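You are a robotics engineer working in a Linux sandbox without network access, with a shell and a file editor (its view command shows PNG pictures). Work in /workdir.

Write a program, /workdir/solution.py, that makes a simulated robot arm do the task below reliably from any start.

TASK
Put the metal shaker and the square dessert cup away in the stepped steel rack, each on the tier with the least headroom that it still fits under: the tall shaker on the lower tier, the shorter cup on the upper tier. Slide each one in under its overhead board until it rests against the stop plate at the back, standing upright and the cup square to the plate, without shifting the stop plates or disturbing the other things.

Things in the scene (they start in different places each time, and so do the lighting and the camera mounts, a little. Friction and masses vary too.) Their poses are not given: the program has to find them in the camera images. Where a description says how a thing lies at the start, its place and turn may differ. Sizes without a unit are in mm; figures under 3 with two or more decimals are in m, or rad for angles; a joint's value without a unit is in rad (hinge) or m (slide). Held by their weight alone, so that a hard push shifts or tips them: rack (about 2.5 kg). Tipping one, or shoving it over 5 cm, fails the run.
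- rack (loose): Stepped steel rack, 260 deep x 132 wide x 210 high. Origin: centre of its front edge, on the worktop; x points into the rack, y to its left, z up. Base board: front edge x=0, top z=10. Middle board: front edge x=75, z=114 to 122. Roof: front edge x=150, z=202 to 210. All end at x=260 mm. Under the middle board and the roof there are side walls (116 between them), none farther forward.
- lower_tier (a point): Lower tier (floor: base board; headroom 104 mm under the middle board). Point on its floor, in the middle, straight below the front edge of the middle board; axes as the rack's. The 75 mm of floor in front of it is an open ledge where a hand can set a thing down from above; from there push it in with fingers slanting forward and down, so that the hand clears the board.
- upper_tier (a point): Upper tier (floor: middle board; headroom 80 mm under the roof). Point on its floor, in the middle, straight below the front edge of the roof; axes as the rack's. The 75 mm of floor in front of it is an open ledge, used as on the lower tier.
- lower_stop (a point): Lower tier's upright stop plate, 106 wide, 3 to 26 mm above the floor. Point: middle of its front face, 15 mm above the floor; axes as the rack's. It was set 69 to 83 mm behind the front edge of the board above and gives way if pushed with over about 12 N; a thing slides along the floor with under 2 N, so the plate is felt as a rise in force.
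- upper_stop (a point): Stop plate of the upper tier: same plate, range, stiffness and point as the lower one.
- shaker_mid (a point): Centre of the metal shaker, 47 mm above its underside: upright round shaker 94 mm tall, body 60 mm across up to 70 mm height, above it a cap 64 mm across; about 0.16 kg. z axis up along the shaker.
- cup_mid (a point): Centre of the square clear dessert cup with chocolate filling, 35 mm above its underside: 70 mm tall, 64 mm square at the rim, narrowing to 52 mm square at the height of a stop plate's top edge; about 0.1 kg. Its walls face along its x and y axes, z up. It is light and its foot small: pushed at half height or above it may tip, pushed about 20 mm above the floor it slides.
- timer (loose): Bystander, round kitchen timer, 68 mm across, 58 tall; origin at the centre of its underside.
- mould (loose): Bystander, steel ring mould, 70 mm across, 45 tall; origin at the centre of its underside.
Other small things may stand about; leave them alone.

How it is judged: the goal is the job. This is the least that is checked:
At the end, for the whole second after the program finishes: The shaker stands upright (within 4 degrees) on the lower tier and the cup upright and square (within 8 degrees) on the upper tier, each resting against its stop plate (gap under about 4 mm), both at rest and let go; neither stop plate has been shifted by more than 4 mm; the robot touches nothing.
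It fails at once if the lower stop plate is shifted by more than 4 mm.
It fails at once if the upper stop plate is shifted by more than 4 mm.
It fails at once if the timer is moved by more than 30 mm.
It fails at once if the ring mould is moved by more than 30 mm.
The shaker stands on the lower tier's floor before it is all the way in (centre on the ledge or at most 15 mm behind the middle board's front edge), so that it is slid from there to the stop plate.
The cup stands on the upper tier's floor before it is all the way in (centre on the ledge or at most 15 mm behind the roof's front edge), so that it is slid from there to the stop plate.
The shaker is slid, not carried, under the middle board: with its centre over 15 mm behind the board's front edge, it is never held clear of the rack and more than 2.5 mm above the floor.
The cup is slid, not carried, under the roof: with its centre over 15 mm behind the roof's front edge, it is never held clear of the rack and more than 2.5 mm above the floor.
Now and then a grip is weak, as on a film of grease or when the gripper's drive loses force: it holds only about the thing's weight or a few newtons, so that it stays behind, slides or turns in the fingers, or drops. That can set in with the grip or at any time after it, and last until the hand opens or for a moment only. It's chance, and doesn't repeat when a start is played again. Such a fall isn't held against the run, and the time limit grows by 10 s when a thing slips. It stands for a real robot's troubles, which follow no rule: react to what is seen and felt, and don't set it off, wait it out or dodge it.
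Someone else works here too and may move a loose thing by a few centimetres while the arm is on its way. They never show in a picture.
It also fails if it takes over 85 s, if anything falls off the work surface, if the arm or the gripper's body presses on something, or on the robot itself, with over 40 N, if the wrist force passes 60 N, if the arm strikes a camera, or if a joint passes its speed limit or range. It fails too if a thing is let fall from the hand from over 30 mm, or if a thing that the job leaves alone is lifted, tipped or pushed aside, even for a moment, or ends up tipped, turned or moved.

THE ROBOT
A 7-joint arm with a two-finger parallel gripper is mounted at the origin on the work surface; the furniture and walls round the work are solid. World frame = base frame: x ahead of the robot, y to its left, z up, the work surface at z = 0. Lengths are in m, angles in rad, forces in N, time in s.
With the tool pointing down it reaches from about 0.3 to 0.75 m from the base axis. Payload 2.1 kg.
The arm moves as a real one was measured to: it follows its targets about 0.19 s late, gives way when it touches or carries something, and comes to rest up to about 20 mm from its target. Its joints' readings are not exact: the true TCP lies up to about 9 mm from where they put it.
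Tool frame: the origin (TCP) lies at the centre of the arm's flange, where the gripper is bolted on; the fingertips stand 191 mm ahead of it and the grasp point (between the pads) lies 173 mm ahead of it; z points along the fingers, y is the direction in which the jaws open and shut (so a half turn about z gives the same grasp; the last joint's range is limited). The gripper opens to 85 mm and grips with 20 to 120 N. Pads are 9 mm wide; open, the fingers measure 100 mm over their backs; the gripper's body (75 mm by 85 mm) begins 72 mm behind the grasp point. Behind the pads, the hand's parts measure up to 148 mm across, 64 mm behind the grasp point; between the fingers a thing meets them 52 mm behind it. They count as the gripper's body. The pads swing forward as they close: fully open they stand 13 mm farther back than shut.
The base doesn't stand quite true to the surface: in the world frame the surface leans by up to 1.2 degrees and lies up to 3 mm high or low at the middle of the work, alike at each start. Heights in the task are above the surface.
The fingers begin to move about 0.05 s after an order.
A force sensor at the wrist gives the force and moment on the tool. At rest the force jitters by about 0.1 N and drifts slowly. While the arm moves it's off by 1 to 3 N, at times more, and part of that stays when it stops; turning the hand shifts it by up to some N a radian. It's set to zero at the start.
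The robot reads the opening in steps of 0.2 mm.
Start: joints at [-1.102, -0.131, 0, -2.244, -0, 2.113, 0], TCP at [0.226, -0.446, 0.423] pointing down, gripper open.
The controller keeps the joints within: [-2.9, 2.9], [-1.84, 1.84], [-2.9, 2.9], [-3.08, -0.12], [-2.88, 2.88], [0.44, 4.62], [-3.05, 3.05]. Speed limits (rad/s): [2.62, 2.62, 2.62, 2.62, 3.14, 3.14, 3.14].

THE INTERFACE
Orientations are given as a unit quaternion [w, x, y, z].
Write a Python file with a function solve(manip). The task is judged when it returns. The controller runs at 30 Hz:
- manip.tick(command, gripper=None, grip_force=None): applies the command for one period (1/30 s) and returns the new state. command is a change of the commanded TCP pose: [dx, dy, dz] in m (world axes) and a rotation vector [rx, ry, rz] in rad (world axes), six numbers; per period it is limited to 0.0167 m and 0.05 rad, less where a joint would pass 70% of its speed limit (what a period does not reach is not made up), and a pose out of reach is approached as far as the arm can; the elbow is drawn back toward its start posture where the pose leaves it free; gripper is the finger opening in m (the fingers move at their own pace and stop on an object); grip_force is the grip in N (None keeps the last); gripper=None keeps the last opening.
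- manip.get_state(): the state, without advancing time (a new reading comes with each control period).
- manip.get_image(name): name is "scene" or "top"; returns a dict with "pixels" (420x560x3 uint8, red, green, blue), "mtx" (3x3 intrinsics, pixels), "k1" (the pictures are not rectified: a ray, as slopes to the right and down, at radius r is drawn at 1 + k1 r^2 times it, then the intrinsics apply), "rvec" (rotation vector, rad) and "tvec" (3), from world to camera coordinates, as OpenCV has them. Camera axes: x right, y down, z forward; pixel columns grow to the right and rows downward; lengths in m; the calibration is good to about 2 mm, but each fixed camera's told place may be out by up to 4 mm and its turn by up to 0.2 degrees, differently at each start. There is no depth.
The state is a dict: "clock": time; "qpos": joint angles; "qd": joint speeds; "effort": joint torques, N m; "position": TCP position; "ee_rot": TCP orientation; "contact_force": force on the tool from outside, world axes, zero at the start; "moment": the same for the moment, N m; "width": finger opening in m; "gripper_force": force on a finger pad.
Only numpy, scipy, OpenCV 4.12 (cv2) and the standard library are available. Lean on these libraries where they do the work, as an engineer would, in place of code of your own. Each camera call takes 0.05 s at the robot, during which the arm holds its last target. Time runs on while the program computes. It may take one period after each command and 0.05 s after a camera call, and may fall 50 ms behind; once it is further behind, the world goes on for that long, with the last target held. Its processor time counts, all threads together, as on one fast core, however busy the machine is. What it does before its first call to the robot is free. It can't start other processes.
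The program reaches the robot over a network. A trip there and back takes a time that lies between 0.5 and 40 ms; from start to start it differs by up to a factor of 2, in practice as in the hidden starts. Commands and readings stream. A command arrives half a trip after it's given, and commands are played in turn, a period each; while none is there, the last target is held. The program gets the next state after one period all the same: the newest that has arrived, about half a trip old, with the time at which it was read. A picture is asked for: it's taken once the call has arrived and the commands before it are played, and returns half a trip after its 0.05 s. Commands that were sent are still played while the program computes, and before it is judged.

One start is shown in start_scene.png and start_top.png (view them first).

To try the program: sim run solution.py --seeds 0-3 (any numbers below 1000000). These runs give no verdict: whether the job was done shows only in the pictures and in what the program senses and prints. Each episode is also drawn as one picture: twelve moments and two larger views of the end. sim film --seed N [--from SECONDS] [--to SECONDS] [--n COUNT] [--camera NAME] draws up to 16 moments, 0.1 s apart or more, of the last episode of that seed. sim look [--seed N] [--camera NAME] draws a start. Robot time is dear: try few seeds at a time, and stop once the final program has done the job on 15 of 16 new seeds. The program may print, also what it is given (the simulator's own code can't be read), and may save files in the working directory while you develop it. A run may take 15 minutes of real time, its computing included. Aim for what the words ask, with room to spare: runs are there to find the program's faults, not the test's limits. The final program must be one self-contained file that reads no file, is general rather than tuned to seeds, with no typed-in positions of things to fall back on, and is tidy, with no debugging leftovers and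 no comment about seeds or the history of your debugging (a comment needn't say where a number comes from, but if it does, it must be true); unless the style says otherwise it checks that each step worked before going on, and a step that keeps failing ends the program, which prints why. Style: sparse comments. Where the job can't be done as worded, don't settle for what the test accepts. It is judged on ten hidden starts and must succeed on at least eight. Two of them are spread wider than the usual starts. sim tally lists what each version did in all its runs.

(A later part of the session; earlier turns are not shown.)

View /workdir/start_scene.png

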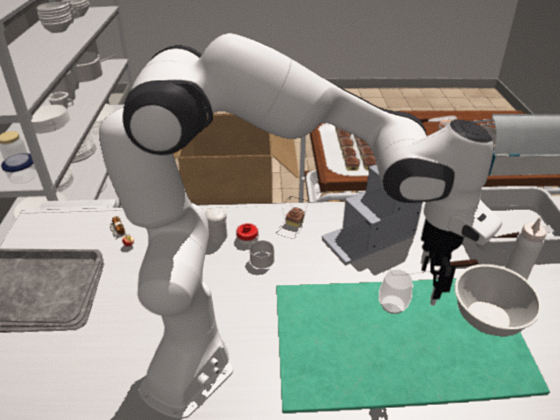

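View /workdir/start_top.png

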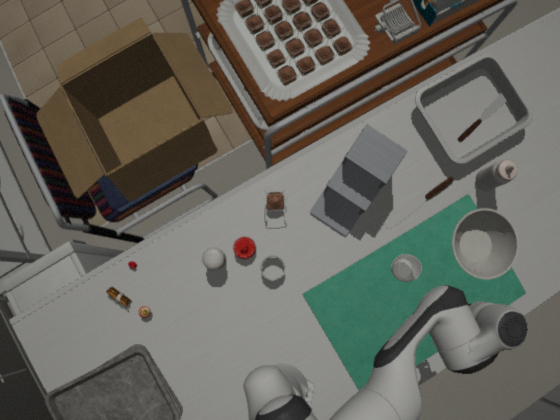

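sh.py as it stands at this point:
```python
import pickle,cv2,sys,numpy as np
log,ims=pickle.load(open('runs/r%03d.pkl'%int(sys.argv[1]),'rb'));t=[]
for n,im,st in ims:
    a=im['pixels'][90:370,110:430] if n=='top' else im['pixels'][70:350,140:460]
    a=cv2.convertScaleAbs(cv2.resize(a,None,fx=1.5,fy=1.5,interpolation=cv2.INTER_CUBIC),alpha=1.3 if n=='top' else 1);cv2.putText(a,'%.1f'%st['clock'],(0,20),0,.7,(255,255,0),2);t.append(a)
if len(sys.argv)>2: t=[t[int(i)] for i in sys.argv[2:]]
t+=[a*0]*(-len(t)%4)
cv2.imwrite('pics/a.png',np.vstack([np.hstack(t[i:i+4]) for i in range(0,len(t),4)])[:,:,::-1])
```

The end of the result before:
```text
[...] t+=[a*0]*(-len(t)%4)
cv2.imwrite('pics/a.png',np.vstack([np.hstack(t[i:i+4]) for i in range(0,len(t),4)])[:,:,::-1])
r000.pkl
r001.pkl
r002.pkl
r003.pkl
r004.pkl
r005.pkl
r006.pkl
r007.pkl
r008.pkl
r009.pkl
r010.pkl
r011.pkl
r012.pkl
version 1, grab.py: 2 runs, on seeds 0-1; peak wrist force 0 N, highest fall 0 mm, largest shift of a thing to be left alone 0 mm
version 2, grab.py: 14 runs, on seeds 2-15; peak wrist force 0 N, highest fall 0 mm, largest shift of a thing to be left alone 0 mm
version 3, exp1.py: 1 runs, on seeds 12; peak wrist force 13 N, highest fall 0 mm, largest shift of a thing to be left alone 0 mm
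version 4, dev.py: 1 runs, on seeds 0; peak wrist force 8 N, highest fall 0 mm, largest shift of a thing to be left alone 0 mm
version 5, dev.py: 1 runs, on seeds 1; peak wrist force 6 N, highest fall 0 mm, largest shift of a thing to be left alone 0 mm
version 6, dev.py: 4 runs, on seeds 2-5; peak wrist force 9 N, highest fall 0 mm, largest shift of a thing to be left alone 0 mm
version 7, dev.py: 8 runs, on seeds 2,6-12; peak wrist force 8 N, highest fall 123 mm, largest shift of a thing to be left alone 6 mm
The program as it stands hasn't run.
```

```bash
cd /workdir && cat > bys.py <<'E'
import pickle,sys,numpy as np,solution as S,cv2
np.set_printoptions(precision=4,suppress=True,linewidth=200)
T=[]
for k in map(int,sys.argv[1:]):
    log,ims=pickle.load(open('runs/r%03d.pkl'%k,'rb'))
    tops=[i for i in ims if i[0]=='top']
    print('run',k)
    for n,im,st in (tops[0],tops[-1]):
        v=S.View(im,st['qpos']); print('  ',round(st['clock'],1),[(a,b[:2].round(4)) for a,b in v.patches()])
    a=tops[0][1]['pixels'].astype(float).mean(2);b=tops[-1][1]['pixels'].astype(float).mean(2)
    d=np.dstack([a,b,b])[90:370,110:430]; T.append(cv2.resize(np.clip(d*1.3,0,255).astype(np.uint8),None,fx=1.5,fy=1.5,interpolation=cv2.INTER_CUBIC))
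    cv2.putText(T[-1],str(k),(0,20),0,.7,(255,255,0),2)
T+=[T[0]*0]*(-len(T)%4)
cv2.imwrite('pics/a.png',np.vstack([np.hstack(T[i:i+4]) for i in range(0,len(T),4)])[:,:,::-1])
E
python3 bys.py 5 6 7 8 9 10 11 12; ls pics | head -50
```

View /workdir/pics/a.png

```text
run 5
   0.1 [('other', array([0.225 , 0.4063])), ('other', array([0.2582, 0.4664])), ('other', array([0.2802, 0.5026])), ('timer', array([0.3551, 0.173 ])), ('other', array([0.3646, 0.4441])), ('cup', array([0.4817, 0.1036])), ('other', array([0.7335, 0.0725]))]
   44.6 [('other', array([0.225 , 0.4064])), ('other', array([0.2583, 0.4665])), ('other', array([0.2801, 0.5026])), ('timer', array([0.3567, 0.1747])), ('other', array([0.3646, 0.4441])), ('other', array([0.7335, 0.0725]))]
run 6
   0.1 [('other', array([0.2224, 0.4051])), ('other', array([0.2571, 0.4639])), ('other', array([0.2791, 0.5003])), ('other', array([0.3631, 0.4421])), ('timer', array([0.4014, 0.1046])), ('cup', array([0.5111, 0.1878])), ('other', array([0.5243, 0.5277]))]
   46.0 [('other', array([0.2223, 0.4051])), ('other', array([0.2571, 0.4638])), ('other', array([0.2791, 0.5002])), ('other', array([0.3631, 0.4421])), ('timer', array([0.4013, 0.1045])), ('other', array([0.5377, 0.5352]))]
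run 7
   0.1 [('other', array([0.2221, 0.405 ])), ('other', array([0.2554, 0.4659])), ('other', array([0.2775, 0.5017])), ('timer', array([0.3677, 0.1583])), ('other', array([0.3619, 0.4437])), ('cup', array([0.4446, 0.0256])), ('other', array([0.7293, 0.0721]))]
   44.8 [('other', array([0.2221, 0.4051])), ('other', array([0.2556, 0.4658])), ('other', array([0.2775, 0.5017])), ('timer', array([0.3679, 0.1597])), ('other', array([0.3619, 0.4437])), ('other', array([0.7292, 0.072 ]))]
run 8
   0.1 [('other', array([0.2267, 0.4096])), ('other', array([0.2602, 0.4677])), ('other', array([0.2825, 0.5043])), ('other', array([0.3666, 0.4456])), ('timer', array([0.3948, 0.0001])), ('cup', array([0.4576, 0.2794])), ('other', array([0.7329, 0.0701]))]
   65.2 [('other', array([0.2267, 0.4096])), ('other', array([0.2602, 0.4677])), ('other', array([0.2825, 0.5042])), ('other', array([ 0.3616, -0.128 ])), ('other', array([0.3666, 0.4456])), ('other', array([0.7329, 0.0701]))]
run 9
   0.1 [('other', array([0.2172, 0.4061])), ('other', array([0.2508, 0.4644])), ('other', array([0.2727, 0.5004])), ('timer', array([0.3513, 0.0377])), ('other', array([0.3569, 0.4425])), ('cup', array([0.4663, 0.2333])), ('other', array([0.7291, 0.0709]))]
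   44.2 [('other', array([0.2171, 0.4062])), ('other', array([0.2507, 0.4645])), ('other', array([0.2728, 0.5005])), ('other', array([0.3569, 0.4425])), ('other', array([0.7291, 0.0708]))]
run 10
   0.1 [('other', array([0.2288, 0.4082])), ('other', array([0.2629, 0.468 ])), ('other', array([0.2849, 0.5038])), ('timer', array([0.3359, 0.1237])), ('other', array([0.3689, 0.4453])), ('cup', array([0.471 , 0.0333]))]
   46.5 [('other', array([0.2287, 0.4083])), ('other', array([0.2629, 0.468 ])), ('other', array([0.2848, 0.5037])), ('timer', array([0.3359, 0.1237])), ('other', array([0.3689, 0.4452]))]
run 11
   0.1 [('other', array([0.2245, 0.4102])), ('other', array([0.2585, 0.4693])), ('other', array([0.2807, 0.5053])), ('other', array([0.3647, 0.4465])), ('timer', array([0.3895, 0.0293])), ('cup', array([ 0.5666, -0.0037]))]
   43.8 [('other', array([0.2243, 0.4103])), ('other', array([0.2586, 0.4693])), ('other', array([0.2808, 0.5054])), ('other', array([0.3647, 0.4465])), ('other', array([0.7326, 0.0704]))]
run 12
   0.1 [('other', array([0.2236, 0.41  ])), ('other', array([0.2581, 0.4691])), ('other', array([0.28  , 0.5045])), ('timer', array([0.3602, 0.1198])), ('other', array([0.3635, 0.4462])), ('cup', array([0.5073, 0.0966])), ('other', array([0.5263, 0.5356])), ('other', array([0.5571, 0.5491])), ('other', array([0.7323, 0.0724]))]
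   53.6 [('other', array([0.2234, 0.4101])), ('other', array([0.258 , 0.4691])), ('other', array([0.28  , 0.5045])), ('timer', array([0.3604, 0.1201])), ('other', array([0.3635, 0.4462])), ('other', array([0.5264, 0.5355])), ('other', array([0.5569, 0.549 ])), ('other', array([0.7325, 0.0723]))]
a.png
b.png
film_17_12.png
film_18_0.png
film_19_1.png
film_23_2.png
film_23_3.png
film_23_4.png
film_23_5.png
film_31_10.png
film_31_11.png
film_31_12.png
film_31_2.png
film_31_6.png
film_31_7.png
film_31_8.png
film_31_9.png
g0.png
g1.png
look_1.png
part_0_2.png
part_1_2.png
part_2_2.png
part_3_10.png
```

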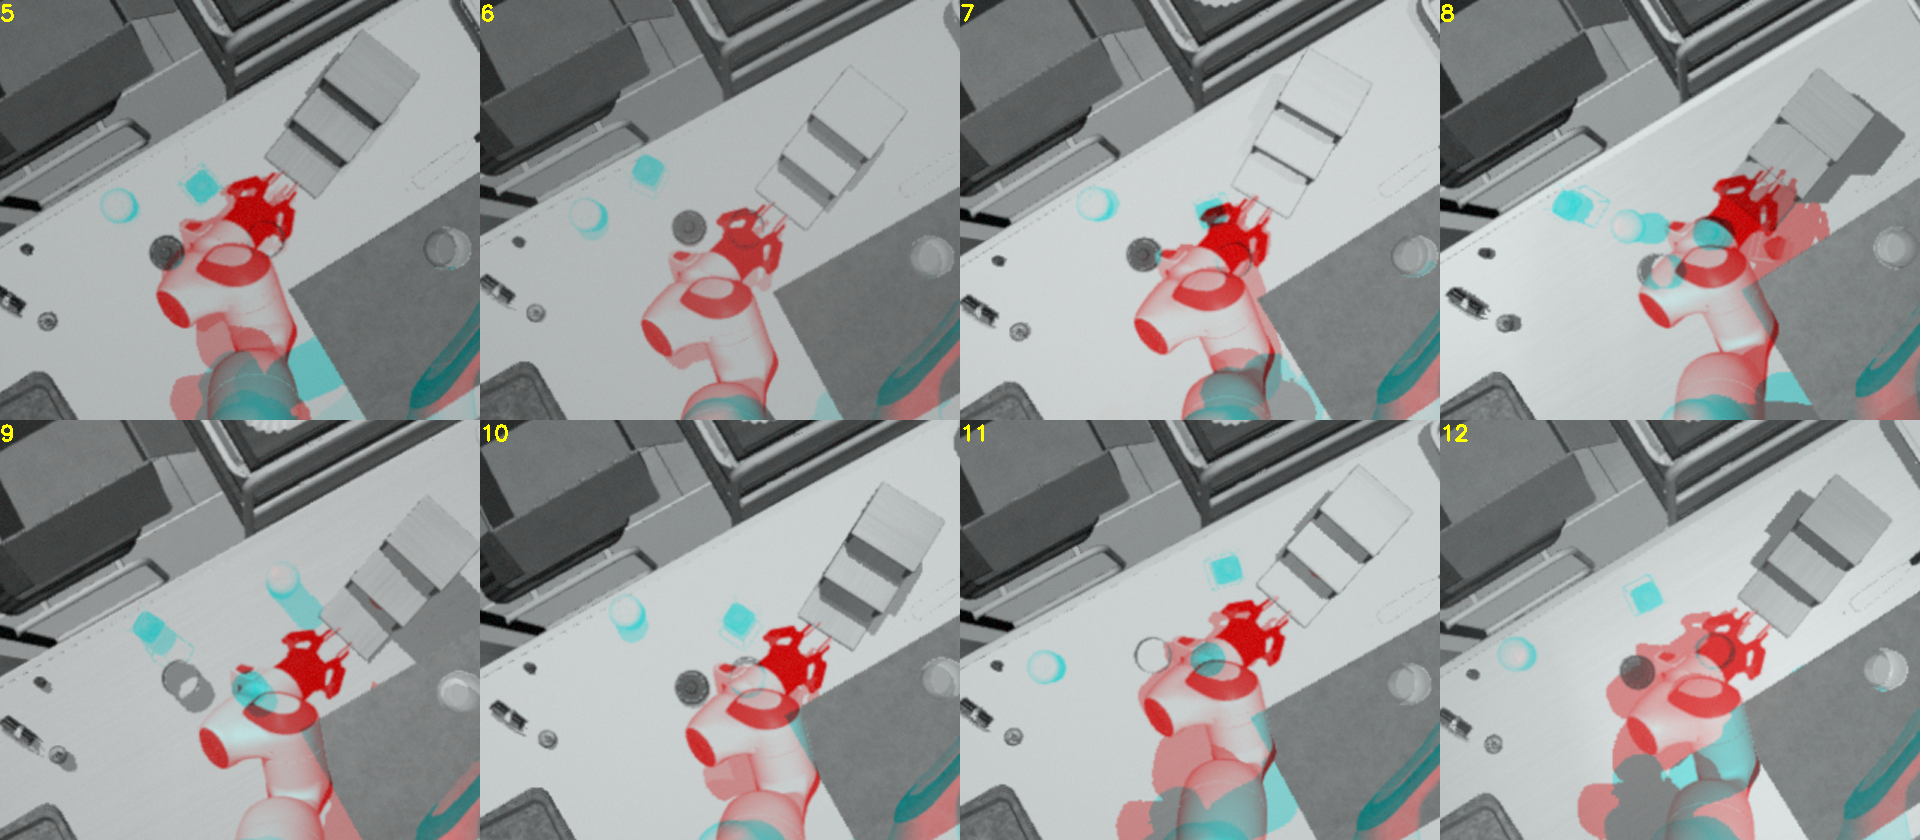

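```bash
cd /workdir && cat > bys2.py <<'E'
import pickle,sys,numpy as np,solution as S,cv2
from scipy.spatial.transform import Rotation as Rot
np.set_printoptions(precision=4,suppress=True,linewidth=200)
for k in map(int,sys.argv[1:]):
    log,ims=pickle.load(open('runs/r%03d.pkl'%k,'rb'))
    tops=[i for i in ims if i[0]=='top']
    v=S.View(tops[0][1],tops[0][2]['qpos'])
    rack=v.refine(S.RACK_OUTLINE,v.scan(S.RACK_OUTLINE,(.3,.7,-.35,.15),np.arange(-1.4,.3,.035)))[0]
    P=v.patches(); tim=[b for a,b in P if a=='timer'][0]; cup=[b for a,b in P if a=='cup'][0]; sh=v.shaker(S.REACH)[0]
    taken=[(rack[:2]+S.turn([x,0],rack[2]),.08) for x in (.05,.1,.15,.21)]+[(b,.07) for a,b in P]+[(sh,.07)]
    mould,sc,_=v.refine(S.MOULD_OUTLINE,v.scan(S.MOULD_OUTLINE,S.REACH,[0],True,taken),True)
    tr=lambda p:S.turn(p[:2]-rack[:2],-rack[2]).round(3)
    print('run',k,'timer',tr(tim),'mould',tr(mould),round(sc,2))
    out=[]
    for n,im,st in tops[1:]:
        v=S.View(im,st['qpos']); t=[b for a,b in v.patches() if a=='timer']
        m,s,seen=v.refine(S.MOULD_OUTLINE,mould,True)
        out.append('%.0f:T%s M%s'%(st['clock'],'%.1f'%(1e3*np.linalg.norm(t[0][:2]-tim[:2])) if t else '-','%.1f'%(1e3*np.linalg.norm(m[:2]-mould[:2])) if seen>.8 else '-'))
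    print('   ',' '.join(out))
    best={}
    for s in log[::2]:
        R=Rot.from_matrix(S.TABLE_R.T)*Rot.from_quat(s['ee_rot'],scalar_first=True);tip=(s['position']-S.TABLE_P)@S.TABLE_R+R.apply([0,0,.191])
        pts=S.attitude(s['ref']).inv().apply(S.hand_points(s['ref'],s['width'])-s['ref'][:3]); pts=R.apply(pts)+tip
        for nm,xy,r,top in (('timer',tim[:2],.034,.058),('mould',mould[:2],.035,.045)):
            c=np.maximum(np.linalg.norm(pts[:,:2]-xy,axis=1)-r,pts[:,2]-top).min()
            if c<best.get(nm,(9,))[0]: best[nm]=(round(c,4),round(s['clock'],1))
    print('   ',best)
E
python3 bys2.py 5 6 7 8 9 10 11 12; python3 - <<'E'
import cv2
for n in ('part_2_2','part_3_10'):
    a=cv2.imread('/workdir/pics/%s.png'%n); print(a.shape)
E
```

View /workdir/pics/film_31_2.png

```text
run 5 timer [-0.262  0.094] mould [-0.122 -0.037] 0.62
    3:T1.4 M0.1 5:T5.0 M0.0 11:T0.0 M- 16:T- M0.1 17:T- M0.2 23:T0.0 M- 29:T1.3 M- 45:T2.4 M-
    {'timer': (np.float64(0.026), 7.2), 'mould': (np.float64(0.0192), 38.0)}
run 6 timer [-0.141  0.117] mould [-0.074  0.027] 0.5
    4:T0.0 M0.1 5:T0.0 M0.1 11:T0.0 M- 16:T0.0 M0.1 18:T0.4 M0.2 24:T0.0 M- 30:T0.1 M- 46:T0.1 M-
    {'timer': (np.float64(0.0308), 44.4), 'mould': (np.float64(0.0114), 39.1)}
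run 7 timer [-0.205  0.148] mould [-0.126 -0.009] 0.58
    3:T1.7 M0.1 5:T0.7 M0.3 11:T0.1 M- 16:T0.0 M- 17:T- M- 23:T0.0 M- 29:T0.0 M- 45:T1.5 M-
    {'timer': (np.float64(0.0369), 6.8), 'mould': (np.float64(0.024), 39.2)}
run 8 timer [-0.081  0.023] mould [-0.197  0.044] 0.48
    3:T0.8 M14.6 5:T0.4 M- 10:T- M- 16:T0.3 M14.4 17:T0.9 M14.7 24:T- M1.2 29:T- M- 65:T- M-
    {'timer': (np.float64(0.0529), 12.2), 'mould': (np.float64(0.0246), 6.9)}
run 9 timer [-0.195  0.068] mould [-0.27   0.176] 0.48
    2:T8.1 M0.0 4:T- M0.0 9:T0.0 M0.1 15:T0.0 M- 16:T0.5 M- 23:T0.0 M0.1 29:T- M0.0 44:T- M0.1
    {'timer': (np.float64(0.0346), 42.8), 'mould': (np.float64(0.0275), 17.9)}
run 10 timer [-0.236  0.154] mould [-0.161  0.074] 0.6
    4:T0.0 M0.1 5:T0.4 M0.2 12:T0.0 M- 17:T0.1 M- 18:T- M- 24:T0.0 M0.4 30:T0.0 M- 47:T0.0 M-
    {'timer': (np.float64(0.0451), 40.0), 'mould': (np.float64(0.029), 39.6)}
run 11 timer [-0.176  0.039] mould [-0.242  0.124] 0.69
    4:T0.0 M0.0 5:T0.0 M0.0 11:T9.4 M0.1 17:T- M0.3 18:T- M- 24:T0.5 M0.1 30:T- M0.4 44:T- M-
    {'timer': (np.float64(0.03), 42.2), 'mould': (np.float64(0.0584), 37.9)}
run 12 timer [-0.239  0.122] mould [-0.112  0.032] 0.69
    4:T0.0 M0.0 5:T0.0 M0.1 11:T0.0 M0.1 12:T0.0 M0.1 19:T1.1 M- 24:T- M0.1 26:T4.0 M0.1 32:T0.2 M- 38:T0.6 M- 54:T0.4 M-
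    {'timer': (np.float64(0.045), 47.0), 'mould': (np.float64(0.0143), 46.6)}
(600, 1200, 3)
(600, 1200, 3)
```

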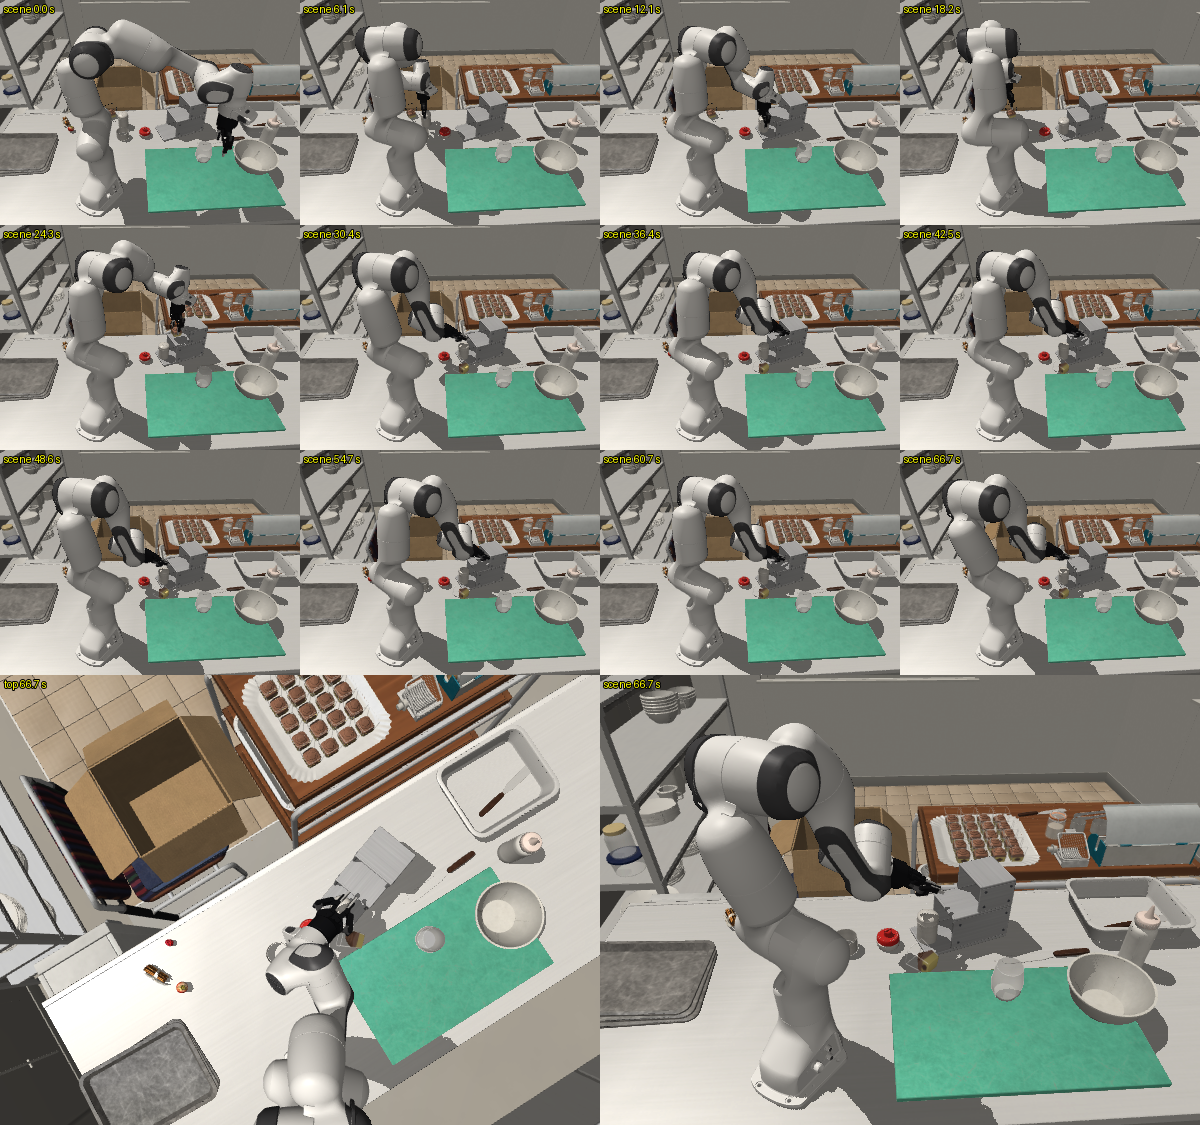

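```bash
cd /workdir && for s in 2 6 7 8 9 10 11 12; do sim look --seed $s --camera scene; done; ls -t pics | head -10; ls looks | head -3
```

```text
picture: /workdir/pics/look_62.png
picture: /workdir/pics/look_63.png
picture: /workdir/pics/look_64.png
picture: /workdir/pics/look_65.png
picture: /workdir/pics/look_66.png
picture: /workdir/pics/look_67.png
picture: /workdir/pics/look_68.png
picture: /workdir/pics/look_69.png
look_69.png
look_68.png
look_67.png
look_66.png
look_65.png
look_64.png
look_63.png
look_62.png
a.png
part_3_10.png
t100.png
t101.png
t102.png
```

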